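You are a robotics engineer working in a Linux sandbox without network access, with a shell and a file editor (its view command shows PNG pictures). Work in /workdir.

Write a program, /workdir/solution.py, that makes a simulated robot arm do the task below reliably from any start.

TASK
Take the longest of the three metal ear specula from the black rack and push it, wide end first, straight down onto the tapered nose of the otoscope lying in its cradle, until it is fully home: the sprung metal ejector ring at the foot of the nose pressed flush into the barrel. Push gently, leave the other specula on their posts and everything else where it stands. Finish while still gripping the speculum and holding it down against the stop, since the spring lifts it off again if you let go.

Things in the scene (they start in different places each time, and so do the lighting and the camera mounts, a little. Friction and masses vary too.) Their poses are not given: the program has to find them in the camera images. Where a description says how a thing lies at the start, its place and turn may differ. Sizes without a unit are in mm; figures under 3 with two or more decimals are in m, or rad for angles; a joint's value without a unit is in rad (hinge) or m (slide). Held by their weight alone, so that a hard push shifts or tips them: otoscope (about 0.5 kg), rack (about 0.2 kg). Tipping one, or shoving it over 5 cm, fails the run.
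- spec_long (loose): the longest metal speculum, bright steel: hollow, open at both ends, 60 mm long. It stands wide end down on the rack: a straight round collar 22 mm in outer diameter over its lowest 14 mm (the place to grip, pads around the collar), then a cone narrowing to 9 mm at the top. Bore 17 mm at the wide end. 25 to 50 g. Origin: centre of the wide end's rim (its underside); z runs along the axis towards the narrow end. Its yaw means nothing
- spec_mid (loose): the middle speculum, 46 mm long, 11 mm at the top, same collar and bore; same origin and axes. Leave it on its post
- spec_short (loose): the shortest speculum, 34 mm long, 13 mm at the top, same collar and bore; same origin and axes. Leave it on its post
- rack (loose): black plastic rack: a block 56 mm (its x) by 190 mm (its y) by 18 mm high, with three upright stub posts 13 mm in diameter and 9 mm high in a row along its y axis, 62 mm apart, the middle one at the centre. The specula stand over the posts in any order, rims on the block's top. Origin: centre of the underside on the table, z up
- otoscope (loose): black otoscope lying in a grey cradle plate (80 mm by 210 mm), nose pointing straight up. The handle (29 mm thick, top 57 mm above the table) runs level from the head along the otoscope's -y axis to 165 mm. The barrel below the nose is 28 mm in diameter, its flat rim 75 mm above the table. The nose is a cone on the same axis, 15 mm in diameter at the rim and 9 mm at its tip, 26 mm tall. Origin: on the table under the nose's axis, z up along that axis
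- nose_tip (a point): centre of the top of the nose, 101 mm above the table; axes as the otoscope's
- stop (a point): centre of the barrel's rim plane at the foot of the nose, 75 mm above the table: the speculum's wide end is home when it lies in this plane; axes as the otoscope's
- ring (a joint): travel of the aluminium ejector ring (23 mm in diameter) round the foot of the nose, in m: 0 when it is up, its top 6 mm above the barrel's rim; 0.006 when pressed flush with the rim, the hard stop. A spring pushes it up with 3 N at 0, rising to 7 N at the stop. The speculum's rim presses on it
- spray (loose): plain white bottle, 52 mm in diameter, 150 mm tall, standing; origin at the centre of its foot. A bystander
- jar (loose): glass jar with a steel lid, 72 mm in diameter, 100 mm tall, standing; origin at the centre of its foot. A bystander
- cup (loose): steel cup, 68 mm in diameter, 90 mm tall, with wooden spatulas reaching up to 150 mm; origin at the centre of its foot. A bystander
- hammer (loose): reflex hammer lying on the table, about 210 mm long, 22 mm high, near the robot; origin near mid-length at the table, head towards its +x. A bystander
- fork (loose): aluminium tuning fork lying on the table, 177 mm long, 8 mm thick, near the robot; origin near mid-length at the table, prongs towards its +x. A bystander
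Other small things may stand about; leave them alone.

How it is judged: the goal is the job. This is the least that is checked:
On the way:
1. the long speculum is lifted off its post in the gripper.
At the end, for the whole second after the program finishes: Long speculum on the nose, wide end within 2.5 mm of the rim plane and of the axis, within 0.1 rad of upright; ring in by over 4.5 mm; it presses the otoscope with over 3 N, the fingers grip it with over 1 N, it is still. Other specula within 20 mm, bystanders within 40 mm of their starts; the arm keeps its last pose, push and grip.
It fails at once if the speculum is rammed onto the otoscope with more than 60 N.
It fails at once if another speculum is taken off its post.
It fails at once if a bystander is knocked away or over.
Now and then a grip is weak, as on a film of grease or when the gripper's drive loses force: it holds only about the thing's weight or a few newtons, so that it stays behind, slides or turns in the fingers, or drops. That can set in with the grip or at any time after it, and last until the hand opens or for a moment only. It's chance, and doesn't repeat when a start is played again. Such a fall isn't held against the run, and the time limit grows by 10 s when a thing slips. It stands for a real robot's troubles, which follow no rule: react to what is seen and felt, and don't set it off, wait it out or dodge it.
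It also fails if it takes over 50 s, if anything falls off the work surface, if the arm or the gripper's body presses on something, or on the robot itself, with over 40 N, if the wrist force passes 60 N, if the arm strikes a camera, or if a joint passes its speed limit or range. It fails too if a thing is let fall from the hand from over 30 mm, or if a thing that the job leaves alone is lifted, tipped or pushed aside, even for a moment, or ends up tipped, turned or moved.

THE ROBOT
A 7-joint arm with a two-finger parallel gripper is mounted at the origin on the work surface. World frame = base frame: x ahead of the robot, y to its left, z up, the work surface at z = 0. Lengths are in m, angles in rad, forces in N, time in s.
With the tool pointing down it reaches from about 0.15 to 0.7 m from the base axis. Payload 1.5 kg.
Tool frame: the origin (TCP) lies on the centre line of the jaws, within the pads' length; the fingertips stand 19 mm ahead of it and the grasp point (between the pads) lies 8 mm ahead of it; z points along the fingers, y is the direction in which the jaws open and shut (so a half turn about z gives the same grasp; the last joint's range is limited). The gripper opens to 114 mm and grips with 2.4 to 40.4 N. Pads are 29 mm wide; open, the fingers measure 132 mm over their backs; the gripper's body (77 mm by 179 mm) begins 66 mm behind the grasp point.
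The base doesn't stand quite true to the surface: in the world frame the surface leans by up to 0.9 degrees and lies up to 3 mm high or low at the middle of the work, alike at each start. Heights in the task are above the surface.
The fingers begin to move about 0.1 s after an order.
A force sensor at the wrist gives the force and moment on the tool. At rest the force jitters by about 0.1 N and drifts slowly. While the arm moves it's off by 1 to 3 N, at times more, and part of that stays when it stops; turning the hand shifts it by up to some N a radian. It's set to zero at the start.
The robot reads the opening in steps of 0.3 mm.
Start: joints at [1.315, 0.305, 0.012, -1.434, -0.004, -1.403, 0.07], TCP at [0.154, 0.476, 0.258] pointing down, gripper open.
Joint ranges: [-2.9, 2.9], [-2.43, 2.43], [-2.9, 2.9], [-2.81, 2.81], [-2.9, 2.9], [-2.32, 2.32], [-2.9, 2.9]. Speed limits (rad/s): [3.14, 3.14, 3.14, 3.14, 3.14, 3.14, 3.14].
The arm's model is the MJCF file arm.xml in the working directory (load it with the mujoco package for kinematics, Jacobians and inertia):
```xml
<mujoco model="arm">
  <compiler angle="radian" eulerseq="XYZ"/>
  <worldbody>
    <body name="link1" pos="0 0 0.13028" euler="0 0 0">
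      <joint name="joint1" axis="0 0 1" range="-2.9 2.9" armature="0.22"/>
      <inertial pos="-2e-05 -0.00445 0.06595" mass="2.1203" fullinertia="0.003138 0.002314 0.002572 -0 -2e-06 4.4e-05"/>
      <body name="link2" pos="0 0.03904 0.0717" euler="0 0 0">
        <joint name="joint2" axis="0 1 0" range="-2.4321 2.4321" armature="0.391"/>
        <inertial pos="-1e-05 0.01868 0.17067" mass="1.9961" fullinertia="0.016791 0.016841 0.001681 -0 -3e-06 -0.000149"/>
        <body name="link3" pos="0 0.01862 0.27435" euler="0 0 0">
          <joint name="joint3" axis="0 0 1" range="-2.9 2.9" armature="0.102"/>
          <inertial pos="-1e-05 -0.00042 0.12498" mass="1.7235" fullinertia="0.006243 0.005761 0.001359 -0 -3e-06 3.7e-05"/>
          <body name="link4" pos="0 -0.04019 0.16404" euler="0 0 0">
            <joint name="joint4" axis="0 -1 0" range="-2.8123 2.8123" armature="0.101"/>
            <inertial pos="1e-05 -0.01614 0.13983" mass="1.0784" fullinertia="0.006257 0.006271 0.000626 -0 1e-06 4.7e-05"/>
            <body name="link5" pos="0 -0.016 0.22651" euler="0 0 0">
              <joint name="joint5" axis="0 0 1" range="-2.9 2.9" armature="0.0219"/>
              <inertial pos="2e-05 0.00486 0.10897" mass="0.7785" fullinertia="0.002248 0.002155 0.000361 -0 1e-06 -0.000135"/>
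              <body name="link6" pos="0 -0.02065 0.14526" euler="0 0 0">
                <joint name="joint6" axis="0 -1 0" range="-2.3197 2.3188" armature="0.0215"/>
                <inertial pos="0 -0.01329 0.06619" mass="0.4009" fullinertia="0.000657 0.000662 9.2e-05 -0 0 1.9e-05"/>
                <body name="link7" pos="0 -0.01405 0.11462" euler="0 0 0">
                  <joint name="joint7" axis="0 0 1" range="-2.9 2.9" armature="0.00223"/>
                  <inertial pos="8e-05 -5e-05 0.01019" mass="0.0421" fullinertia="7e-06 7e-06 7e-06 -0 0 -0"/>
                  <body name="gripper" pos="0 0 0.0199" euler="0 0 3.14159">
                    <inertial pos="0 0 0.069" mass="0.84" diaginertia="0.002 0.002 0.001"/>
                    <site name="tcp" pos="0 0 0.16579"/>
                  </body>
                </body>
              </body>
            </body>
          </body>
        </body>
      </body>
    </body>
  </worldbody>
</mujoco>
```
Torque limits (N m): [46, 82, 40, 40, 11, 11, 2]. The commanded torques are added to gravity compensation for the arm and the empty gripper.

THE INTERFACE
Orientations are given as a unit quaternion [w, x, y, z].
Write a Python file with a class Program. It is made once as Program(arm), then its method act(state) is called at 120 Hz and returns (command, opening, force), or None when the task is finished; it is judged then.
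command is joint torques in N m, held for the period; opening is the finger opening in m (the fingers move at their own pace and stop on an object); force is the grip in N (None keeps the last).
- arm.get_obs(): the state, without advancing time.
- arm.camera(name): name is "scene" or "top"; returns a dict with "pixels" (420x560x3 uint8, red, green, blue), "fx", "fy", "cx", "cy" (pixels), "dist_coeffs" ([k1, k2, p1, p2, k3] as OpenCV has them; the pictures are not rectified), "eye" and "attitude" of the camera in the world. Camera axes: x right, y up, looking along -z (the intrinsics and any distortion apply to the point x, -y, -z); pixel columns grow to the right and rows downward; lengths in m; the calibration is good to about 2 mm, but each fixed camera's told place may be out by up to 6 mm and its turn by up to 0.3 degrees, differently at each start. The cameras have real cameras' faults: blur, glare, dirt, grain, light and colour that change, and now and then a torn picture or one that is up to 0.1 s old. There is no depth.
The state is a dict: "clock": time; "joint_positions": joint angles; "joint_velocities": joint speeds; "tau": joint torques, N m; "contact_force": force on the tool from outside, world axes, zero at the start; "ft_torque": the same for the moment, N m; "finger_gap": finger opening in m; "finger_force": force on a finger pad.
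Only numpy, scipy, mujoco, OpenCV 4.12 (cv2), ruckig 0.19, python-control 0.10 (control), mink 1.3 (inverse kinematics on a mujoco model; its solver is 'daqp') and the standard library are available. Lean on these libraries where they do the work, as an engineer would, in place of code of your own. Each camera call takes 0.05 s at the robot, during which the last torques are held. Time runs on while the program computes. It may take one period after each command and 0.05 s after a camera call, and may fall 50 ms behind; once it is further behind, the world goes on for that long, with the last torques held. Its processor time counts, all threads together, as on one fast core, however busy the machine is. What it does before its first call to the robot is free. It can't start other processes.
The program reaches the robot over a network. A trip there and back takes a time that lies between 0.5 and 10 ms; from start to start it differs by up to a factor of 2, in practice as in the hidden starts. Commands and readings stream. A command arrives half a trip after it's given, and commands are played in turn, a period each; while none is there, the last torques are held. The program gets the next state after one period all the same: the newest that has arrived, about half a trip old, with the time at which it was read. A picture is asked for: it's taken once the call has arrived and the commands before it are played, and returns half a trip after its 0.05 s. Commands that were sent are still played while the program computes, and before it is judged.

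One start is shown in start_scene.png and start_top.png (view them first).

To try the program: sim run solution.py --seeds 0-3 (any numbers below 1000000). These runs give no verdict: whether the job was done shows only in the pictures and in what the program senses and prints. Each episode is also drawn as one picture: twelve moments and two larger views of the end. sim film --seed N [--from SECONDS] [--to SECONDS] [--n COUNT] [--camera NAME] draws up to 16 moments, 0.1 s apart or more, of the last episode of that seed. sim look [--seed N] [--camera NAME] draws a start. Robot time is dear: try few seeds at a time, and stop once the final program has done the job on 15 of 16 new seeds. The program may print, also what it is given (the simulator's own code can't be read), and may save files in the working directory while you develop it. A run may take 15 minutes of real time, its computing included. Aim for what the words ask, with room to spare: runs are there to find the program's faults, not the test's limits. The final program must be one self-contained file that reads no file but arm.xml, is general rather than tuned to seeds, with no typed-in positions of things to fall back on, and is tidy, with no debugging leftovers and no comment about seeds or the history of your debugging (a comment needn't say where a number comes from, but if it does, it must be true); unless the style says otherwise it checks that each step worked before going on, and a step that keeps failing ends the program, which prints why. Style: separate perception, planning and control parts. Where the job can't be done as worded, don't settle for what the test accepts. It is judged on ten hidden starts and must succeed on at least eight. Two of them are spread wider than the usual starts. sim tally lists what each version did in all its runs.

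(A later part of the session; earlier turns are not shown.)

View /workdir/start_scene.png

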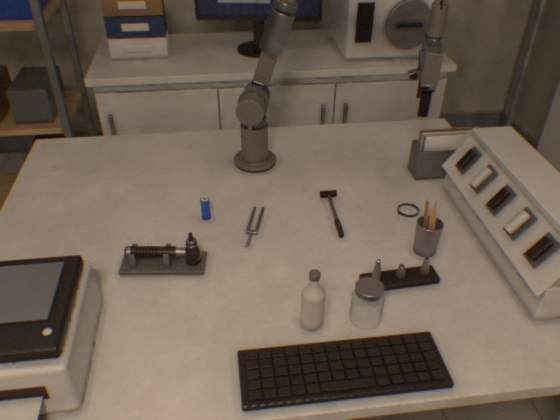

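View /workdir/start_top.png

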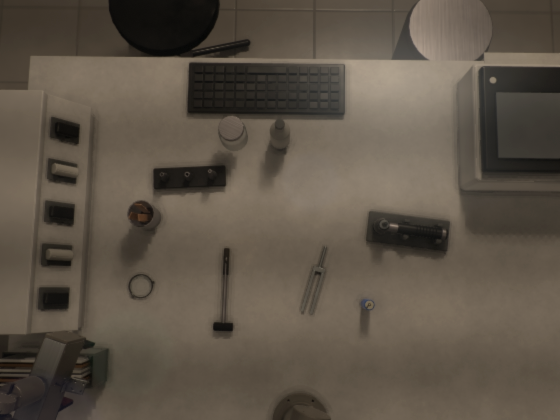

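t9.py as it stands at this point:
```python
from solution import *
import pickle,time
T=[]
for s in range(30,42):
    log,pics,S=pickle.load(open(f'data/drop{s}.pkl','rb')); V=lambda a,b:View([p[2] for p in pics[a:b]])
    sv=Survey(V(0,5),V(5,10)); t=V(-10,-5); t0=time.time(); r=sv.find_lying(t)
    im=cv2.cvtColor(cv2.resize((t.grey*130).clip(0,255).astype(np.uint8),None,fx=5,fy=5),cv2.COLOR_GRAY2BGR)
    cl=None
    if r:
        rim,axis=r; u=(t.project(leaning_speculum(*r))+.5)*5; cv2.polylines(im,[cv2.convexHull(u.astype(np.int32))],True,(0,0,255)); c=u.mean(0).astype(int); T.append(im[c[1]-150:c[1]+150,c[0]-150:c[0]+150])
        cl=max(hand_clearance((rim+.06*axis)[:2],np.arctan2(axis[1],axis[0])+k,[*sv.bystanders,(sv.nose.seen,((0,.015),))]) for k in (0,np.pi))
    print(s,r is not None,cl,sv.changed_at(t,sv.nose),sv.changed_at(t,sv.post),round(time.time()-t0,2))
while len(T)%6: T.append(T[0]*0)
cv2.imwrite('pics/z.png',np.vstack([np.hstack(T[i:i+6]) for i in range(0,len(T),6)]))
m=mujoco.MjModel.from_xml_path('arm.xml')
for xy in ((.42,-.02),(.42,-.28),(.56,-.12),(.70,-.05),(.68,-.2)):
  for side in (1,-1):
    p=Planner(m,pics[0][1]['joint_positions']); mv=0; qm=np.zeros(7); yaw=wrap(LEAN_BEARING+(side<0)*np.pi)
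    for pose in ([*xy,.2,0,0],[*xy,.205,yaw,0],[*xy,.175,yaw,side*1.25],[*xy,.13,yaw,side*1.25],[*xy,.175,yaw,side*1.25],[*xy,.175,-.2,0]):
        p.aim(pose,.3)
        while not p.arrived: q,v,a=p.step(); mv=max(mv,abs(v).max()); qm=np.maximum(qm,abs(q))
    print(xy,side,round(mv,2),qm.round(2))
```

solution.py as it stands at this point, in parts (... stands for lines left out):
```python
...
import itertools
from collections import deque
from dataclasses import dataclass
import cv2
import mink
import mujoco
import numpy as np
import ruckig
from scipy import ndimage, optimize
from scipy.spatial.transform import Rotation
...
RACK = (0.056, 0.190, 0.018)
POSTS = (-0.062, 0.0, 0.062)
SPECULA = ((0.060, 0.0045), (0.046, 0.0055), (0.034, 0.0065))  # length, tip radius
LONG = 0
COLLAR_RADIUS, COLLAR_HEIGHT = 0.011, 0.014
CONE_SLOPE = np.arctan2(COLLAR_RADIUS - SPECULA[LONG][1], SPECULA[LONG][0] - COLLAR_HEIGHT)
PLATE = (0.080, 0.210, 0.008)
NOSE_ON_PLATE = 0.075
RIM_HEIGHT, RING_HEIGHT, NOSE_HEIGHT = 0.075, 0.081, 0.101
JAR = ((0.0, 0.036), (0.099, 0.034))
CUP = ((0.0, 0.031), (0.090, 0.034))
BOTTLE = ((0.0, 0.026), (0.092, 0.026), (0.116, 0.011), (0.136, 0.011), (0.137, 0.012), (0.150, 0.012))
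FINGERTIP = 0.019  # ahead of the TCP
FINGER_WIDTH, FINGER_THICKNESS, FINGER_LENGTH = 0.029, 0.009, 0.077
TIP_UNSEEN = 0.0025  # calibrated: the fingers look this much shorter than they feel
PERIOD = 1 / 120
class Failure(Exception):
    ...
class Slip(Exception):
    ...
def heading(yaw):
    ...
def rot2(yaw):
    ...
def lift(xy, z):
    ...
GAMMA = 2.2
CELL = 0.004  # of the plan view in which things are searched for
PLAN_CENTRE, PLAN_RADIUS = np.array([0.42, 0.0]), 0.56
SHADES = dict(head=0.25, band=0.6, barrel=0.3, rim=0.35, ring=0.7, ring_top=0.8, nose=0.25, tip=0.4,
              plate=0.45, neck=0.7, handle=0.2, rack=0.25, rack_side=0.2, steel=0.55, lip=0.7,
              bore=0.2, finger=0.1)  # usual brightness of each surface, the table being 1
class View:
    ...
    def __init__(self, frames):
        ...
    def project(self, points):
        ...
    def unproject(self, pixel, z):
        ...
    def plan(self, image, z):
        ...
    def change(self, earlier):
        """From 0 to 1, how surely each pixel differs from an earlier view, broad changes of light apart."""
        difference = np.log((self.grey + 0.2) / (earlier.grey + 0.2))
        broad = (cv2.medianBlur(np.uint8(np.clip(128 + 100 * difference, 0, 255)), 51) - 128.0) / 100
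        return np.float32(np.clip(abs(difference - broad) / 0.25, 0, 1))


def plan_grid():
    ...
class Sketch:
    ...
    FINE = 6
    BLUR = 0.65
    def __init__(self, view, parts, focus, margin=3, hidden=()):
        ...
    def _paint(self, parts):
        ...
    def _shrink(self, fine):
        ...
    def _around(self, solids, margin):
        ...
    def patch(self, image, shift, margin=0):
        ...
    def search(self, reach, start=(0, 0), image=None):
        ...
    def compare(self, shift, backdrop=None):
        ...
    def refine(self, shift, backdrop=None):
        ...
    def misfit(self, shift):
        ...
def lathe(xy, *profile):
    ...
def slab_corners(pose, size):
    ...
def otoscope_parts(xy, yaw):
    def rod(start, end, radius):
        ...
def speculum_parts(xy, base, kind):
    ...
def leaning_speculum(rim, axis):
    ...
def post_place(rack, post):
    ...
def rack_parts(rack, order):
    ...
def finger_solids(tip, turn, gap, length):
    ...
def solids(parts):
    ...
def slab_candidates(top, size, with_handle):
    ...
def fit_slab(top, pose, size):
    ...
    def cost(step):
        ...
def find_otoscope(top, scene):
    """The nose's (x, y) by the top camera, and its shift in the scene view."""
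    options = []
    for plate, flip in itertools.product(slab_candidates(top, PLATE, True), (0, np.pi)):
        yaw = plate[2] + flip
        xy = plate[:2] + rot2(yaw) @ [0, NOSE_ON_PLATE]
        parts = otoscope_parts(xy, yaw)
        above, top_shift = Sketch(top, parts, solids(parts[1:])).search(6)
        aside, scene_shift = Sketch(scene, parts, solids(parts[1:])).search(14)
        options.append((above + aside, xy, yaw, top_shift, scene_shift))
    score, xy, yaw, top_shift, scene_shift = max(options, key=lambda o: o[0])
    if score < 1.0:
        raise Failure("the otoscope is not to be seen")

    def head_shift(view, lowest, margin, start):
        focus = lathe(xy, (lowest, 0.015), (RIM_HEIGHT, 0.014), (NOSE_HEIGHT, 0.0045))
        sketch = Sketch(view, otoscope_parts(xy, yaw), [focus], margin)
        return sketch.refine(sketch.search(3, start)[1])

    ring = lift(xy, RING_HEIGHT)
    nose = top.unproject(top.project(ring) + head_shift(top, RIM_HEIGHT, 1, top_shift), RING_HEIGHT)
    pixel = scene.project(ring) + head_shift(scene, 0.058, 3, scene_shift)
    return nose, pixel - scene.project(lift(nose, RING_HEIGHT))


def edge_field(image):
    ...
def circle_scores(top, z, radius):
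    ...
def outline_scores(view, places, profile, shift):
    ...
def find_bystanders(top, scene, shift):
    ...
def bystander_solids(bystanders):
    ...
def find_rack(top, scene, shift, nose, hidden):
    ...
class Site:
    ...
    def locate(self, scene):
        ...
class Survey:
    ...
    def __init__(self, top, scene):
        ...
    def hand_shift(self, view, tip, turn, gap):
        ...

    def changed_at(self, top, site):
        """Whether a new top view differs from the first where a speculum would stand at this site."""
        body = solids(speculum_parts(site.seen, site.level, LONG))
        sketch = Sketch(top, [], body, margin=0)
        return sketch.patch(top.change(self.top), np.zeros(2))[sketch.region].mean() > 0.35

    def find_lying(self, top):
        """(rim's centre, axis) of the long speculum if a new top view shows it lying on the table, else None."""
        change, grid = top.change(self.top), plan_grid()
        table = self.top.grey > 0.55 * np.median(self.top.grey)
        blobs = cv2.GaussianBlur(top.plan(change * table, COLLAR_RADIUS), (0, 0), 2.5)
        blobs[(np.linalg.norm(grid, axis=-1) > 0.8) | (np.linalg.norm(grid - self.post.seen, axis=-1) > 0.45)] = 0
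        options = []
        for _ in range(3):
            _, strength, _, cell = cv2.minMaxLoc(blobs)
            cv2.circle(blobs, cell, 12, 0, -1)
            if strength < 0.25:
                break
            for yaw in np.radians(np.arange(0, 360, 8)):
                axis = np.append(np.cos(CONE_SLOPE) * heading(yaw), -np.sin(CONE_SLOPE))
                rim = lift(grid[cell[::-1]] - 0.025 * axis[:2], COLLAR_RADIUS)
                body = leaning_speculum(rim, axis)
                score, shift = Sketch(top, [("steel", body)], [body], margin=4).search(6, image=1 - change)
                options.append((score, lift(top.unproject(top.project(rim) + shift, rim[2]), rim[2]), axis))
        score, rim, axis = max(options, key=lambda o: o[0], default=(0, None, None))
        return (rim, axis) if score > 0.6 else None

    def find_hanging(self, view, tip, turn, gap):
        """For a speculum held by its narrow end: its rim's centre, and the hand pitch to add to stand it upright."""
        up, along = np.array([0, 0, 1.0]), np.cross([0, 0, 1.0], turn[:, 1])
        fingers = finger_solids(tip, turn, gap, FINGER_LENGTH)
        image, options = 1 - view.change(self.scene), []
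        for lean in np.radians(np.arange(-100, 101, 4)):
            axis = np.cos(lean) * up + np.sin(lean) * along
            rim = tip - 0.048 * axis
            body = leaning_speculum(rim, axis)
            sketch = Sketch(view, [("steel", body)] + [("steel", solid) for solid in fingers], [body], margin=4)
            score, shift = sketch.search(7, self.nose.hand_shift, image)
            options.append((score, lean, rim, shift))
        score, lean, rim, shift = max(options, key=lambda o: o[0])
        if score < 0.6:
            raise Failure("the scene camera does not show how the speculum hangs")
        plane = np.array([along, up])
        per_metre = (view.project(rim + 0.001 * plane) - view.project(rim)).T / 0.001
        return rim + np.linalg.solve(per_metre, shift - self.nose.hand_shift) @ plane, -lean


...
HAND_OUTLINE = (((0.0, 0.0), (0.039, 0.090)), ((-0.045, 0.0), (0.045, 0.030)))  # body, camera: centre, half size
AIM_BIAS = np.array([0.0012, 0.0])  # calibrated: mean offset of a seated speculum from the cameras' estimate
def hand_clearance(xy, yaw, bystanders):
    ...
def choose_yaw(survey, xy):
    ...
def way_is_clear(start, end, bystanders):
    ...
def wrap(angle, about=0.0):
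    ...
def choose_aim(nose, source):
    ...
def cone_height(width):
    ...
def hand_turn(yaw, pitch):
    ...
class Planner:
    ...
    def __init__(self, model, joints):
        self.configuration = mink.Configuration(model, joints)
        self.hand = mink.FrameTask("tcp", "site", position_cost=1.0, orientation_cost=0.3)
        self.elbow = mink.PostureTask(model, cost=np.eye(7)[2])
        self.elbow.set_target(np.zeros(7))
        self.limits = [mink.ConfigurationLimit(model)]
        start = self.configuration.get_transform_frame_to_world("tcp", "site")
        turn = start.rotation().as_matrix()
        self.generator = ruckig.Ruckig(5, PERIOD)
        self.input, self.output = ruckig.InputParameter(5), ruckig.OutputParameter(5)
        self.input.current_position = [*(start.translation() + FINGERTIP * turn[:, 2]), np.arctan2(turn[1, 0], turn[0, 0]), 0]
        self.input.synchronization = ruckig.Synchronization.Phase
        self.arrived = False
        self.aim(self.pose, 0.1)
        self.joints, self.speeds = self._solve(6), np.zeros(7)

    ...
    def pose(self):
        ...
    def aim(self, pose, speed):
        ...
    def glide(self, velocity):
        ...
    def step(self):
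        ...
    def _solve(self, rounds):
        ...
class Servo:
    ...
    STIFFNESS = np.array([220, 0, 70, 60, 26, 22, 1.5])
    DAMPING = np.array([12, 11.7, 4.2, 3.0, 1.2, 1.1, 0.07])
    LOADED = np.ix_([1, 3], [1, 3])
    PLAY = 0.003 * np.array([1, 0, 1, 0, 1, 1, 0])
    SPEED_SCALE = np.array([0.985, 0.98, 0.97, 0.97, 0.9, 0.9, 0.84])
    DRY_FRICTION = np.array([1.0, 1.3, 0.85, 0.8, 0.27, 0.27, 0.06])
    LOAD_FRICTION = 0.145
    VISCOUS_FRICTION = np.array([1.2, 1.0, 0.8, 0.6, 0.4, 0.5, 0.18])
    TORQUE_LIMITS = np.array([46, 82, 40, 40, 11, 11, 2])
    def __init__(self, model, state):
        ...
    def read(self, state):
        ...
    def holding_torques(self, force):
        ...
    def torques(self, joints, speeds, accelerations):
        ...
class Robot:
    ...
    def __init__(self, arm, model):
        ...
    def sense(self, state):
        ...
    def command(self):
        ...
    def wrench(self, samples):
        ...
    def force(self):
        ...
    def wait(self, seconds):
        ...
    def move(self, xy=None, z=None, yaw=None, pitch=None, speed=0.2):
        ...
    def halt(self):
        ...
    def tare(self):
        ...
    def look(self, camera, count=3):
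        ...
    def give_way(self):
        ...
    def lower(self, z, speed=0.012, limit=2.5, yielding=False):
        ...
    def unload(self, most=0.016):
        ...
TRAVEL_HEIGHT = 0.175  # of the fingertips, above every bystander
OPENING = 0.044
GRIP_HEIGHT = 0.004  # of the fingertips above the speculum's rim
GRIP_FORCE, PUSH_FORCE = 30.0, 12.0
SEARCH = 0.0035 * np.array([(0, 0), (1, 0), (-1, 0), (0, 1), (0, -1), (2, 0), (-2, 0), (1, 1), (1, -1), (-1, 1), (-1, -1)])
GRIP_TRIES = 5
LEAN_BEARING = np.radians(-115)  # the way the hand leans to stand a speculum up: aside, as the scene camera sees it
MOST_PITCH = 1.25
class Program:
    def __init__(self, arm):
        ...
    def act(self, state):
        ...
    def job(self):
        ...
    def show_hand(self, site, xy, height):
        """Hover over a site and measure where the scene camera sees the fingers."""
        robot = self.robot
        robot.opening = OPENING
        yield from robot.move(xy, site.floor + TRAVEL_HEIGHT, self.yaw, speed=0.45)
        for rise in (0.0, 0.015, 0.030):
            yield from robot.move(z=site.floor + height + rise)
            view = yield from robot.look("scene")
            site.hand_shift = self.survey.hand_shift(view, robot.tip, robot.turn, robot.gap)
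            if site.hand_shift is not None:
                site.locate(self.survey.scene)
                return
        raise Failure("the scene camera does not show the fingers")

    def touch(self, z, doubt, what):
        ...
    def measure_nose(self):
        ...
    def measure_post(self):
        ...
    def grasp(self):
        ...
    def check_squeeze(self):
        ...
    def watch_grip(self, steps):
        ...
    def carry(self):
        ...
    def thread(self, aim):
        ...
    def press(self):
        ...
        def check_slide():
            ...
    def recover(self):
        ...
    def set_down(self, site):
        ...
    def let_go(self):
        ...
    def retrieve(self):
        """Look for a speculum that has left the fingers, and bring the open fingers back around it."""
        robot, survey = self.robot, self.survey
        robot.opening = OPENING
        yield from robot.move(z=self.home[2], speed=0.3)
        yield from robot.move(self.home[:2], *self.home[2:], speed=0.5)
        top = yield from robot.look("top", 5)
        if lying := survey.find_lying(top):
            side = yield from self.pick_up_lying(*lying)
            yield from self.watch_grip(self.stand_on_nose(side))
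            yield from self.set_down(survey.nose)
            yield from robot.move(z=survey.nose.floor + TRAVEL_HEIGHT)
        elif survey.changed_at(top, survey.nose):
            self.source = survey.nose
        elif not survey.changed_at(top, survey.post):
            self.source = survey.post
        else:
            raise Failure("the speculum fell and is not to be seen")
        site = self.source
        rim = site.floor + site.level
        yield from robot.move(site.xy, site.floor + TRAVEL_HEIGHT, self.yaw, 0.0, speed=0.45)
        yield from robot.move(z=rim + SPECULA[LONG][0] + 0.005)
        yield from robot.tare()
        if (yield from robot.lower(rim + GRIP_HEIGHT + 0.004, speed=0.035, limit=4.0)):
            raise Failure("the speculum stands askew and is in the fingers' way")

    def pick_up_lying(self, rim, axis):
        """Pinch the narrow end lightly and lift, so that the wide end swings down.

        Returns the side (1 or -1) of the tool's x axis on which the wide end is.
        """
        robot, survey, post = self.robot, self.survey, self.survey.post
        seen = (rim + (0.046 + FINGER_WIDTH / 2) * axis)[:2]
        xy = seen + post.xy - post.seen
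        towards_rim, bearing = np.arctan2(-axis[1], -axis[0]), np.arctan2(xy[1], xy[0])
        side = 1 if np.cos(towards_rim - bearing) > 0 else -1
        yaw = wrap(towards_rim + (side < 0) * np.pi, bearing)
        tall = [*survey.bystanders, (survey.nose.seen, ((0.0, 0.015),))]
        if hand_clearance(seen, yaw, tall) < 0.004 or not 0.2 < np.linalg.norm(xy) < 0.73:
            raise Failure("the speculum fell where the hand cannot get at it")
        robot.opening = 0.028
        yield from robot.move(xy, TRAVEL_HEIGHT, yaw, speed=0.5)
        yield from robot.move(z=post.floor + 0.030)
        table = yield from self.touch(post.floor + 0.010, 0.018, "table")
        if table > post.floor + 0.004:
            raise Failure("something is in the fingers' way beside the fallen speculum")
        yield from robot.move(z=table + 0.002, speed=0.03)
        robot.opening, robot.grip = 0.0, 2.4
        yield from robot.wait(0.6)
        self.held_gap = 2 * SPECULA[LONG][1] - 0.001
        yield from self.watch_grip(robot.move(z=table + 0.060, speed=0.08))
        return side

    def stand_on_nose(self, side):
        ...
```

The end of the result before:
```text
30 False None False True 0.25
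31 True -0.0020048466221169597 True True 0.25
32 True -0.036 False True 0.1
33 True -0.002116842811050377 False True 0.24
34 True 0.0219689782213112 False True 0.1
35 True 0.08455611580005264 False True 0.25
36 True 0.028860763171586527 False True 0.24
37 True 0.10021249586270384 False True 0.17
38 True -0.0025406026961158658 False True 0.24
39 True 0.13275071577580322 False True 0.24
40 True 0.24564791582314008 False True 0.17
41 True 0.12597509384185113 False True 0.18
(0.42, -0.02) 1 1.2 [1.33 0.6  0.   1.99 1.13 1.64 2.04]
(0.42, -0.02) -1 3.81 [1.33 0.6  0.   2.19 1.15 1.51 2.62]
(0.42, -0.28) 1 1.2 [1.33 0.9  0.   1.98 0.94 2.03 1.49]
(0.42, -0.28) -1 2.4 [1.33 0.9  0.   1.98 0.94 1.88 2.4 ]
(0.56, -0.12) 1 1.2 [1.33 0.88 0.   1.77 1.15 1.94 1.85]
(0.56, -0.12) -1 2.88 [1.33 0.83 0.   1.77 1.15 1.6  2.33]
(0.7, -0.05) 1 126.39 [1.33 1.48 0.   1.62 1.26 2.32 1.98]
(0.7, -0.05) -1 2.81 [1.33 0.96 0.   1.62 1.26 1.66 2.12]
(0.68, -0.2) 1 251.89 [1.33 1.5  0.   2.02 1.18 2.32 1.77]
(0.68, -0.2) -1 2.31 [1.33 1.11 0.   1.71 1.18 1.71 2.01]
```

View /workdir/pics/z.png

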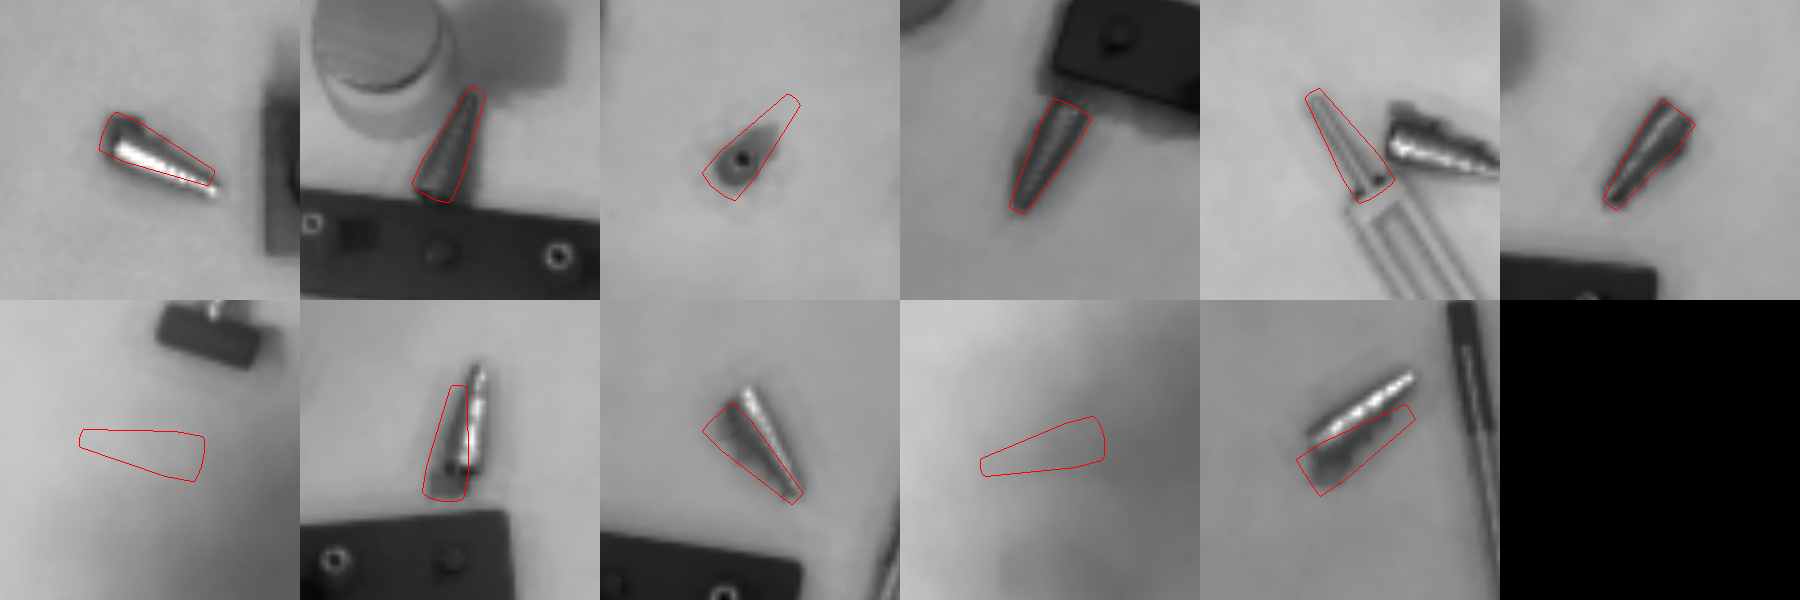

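```bash
cd /workdir; python - <<'E'
s=open('solution.py').read()
s=s.replace('''255)), 51) - 128.0) / 100
        return np.float32(np.clip(abs(difference - broad) / 0.25, 0, 1))''','''255)), 31) - 128.0) / 100
        change = np.float32(np.clip(abs(difference - broad) / 0.2, 0, 1))
        return cv2.morphologyEx(change, cv2.MORPH_CLOSE, np.ones((3, 3)))''')
i=s.index("    def find_lying"); j=s.index("    def find_hanging")
s=s[:i]+'''    def find_lying(self, top, scene):
        """(rim's centre, axis) of the long speculum if new views show it lying on the table, else None."""
        above, aside, grid = top.change(self.top), scene.change(self.scene), plan_grid()
        offset = self.post.pixel - scene.project(lift(self.post.seen, self.post.level))
        table = self.top.grey > 0.55 * np.median(self.top.grey)
        blobs = cv2.GaussianBlur(top.plan(above * table, COLLAR_RADIUS), (0, 0), 2.0)
        blobs[(np.linalg.norm(grid, axis=-1) > 0.8) | (np.linalg.norm(grid - self.post.seen, axis=-1) > 0.45)] = 0
        edges, options = edge_field(top.log), []
        for _ in range(3):
            _, strength, _, cell = cv2.minMaxLoc(blobs)
            cv2.circle(blobs, cell, 10, 0, -1)
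            if strength < 0.4:
                break
            for yaw in np.radians(np.arange(0, 360, 8)):
                axis = np.append(np.cos(CONE_SLOPE) * heading(yaw), -np.sin(CONE_SLOPE))
                rim = lift(grid[cell[::-1]] - 0.022 * axis[:2], COLLAR_RADIUS)
                body = leaning_speculum(rim, axis)
                score, shift = Sketch(top, [("steel", body)], [body], margin=4).search(6, image=1 - above)
                move = lift(top.unproject(top.project(rim) + shift, rim[2]) - rim[:2], 0.0)
                second, _ = Sketch(scene, [("steel", body + move)], [body + move], margin=4).search(1, offset, 1 - aside)
                options.append((score + 0.6 * second, rim + move, axis))
        score, rim, axis = max(options, key=lambda o: o[0], default=(0, None, None))
        return (rim, axis) if score > 0.85 else None

'''.replace("edges, options = edge_field(top.log), []","options = []")+s[j:]
s=s.replace('''        if lying := survey.find_lying(top):''','''        scene = yield from robot.look("scene", 5)
        if lying := survey.find_lying(top, scene):''')
s=s.replace('''            yield from robot.move(z=survey.nose.floor + TRAVEL_HEIGHT)
        elif''','''            yield from robot.move(z=survey.nose.floor + TRAVEL_HEIGHT)
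            yield from robot.move(pitch=0.0)
        elif''').replace("self.yaw, 0.0, speed=0.45)","self.yaw, speed=0.45)")
s=s.replace("robot.opening = 0.028","robot.opening = 0.034")
s=s.replace("[mink.ConfigurationLimit(model)]","[mink.ConfigurationLimit(model, min_distance_from_limits=0.05),\n                       mink.VelocityLimit(model, {model.joint(i).name: 1.3 for i in range(7)})]  # for each of two rounds")
open('solution.py','w').write(s)
t=open('t9.py').read().replace("find_lying(t)","find_lying(t,V(-5,None))").replace("[*xy,.175,-.2,0])","[*xy,.175,yaw,0],[*xy,.175,-.2,0])")
open('t9.py','w').write(t)
E
python t9.py
```

View /workdir/pics/z.png

```text
30 True 0.10384662294398053 False True 0.41
31 True -0.003564469733695917 True True 0.42
32 True -0.036 False True 0.29
33 True 0.0066114885584194205 False True 0.43
34 True 0.027170608190516428 False True 0.18
35 True 0.009113634767298033 False True 0.42
36 True 0.027284894130656476 False True 0.41
37 True 0.06147922227356045 False True 0.31
38 True 0.0037506740119987413 False True 0.43
39 True 0.1151605581634133 False True 0.42
40 True 0.08576803680163339 False True 0.31
41 True 0.11839165865820622 False True 0.31
(0.42, -0.02) 1 1.2 [1.33 0.6  0.   1.99 1.13 1.51 2.04]
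(0.42, -0.02) -1 1.2 [1.33 0.6  0.   1.99 1.13 1.51 2.62]
(0.42, -0.28) 1 1.2 [1.33 0.9  0.   1.98 0.94 1.88 1.49]
(0.42, -0.28) -1 1.2 [1.33 0.9  0.   1.98 0.94 1.88 2.4 ]
(0.56, -0.12) 1 1.2 [1.33 0.83 0.   1.77 1.15 1.6  1.85]
(0.56, -0.12) -1 1.2 [1.33 0.83 0.   1.77 1.15 1.6  2.33]
(0.7, -0.05) 1 1.43 [1.33 0.96 0.   1.62 1.26 1.66 1.98]
(0.7, -0.05) -1 1.43 [1.33 0.96 0.   1.62 1.26 1.66 2.12]
(0.68, -0.2) 1 1.49 [1.33 1.11 0.   1.71 1.18 1.71 1.77]
(0.68, -0.2) -1 1.49 [1.33 1.11 0.   1.71 1.18 1.71 2.01]
```

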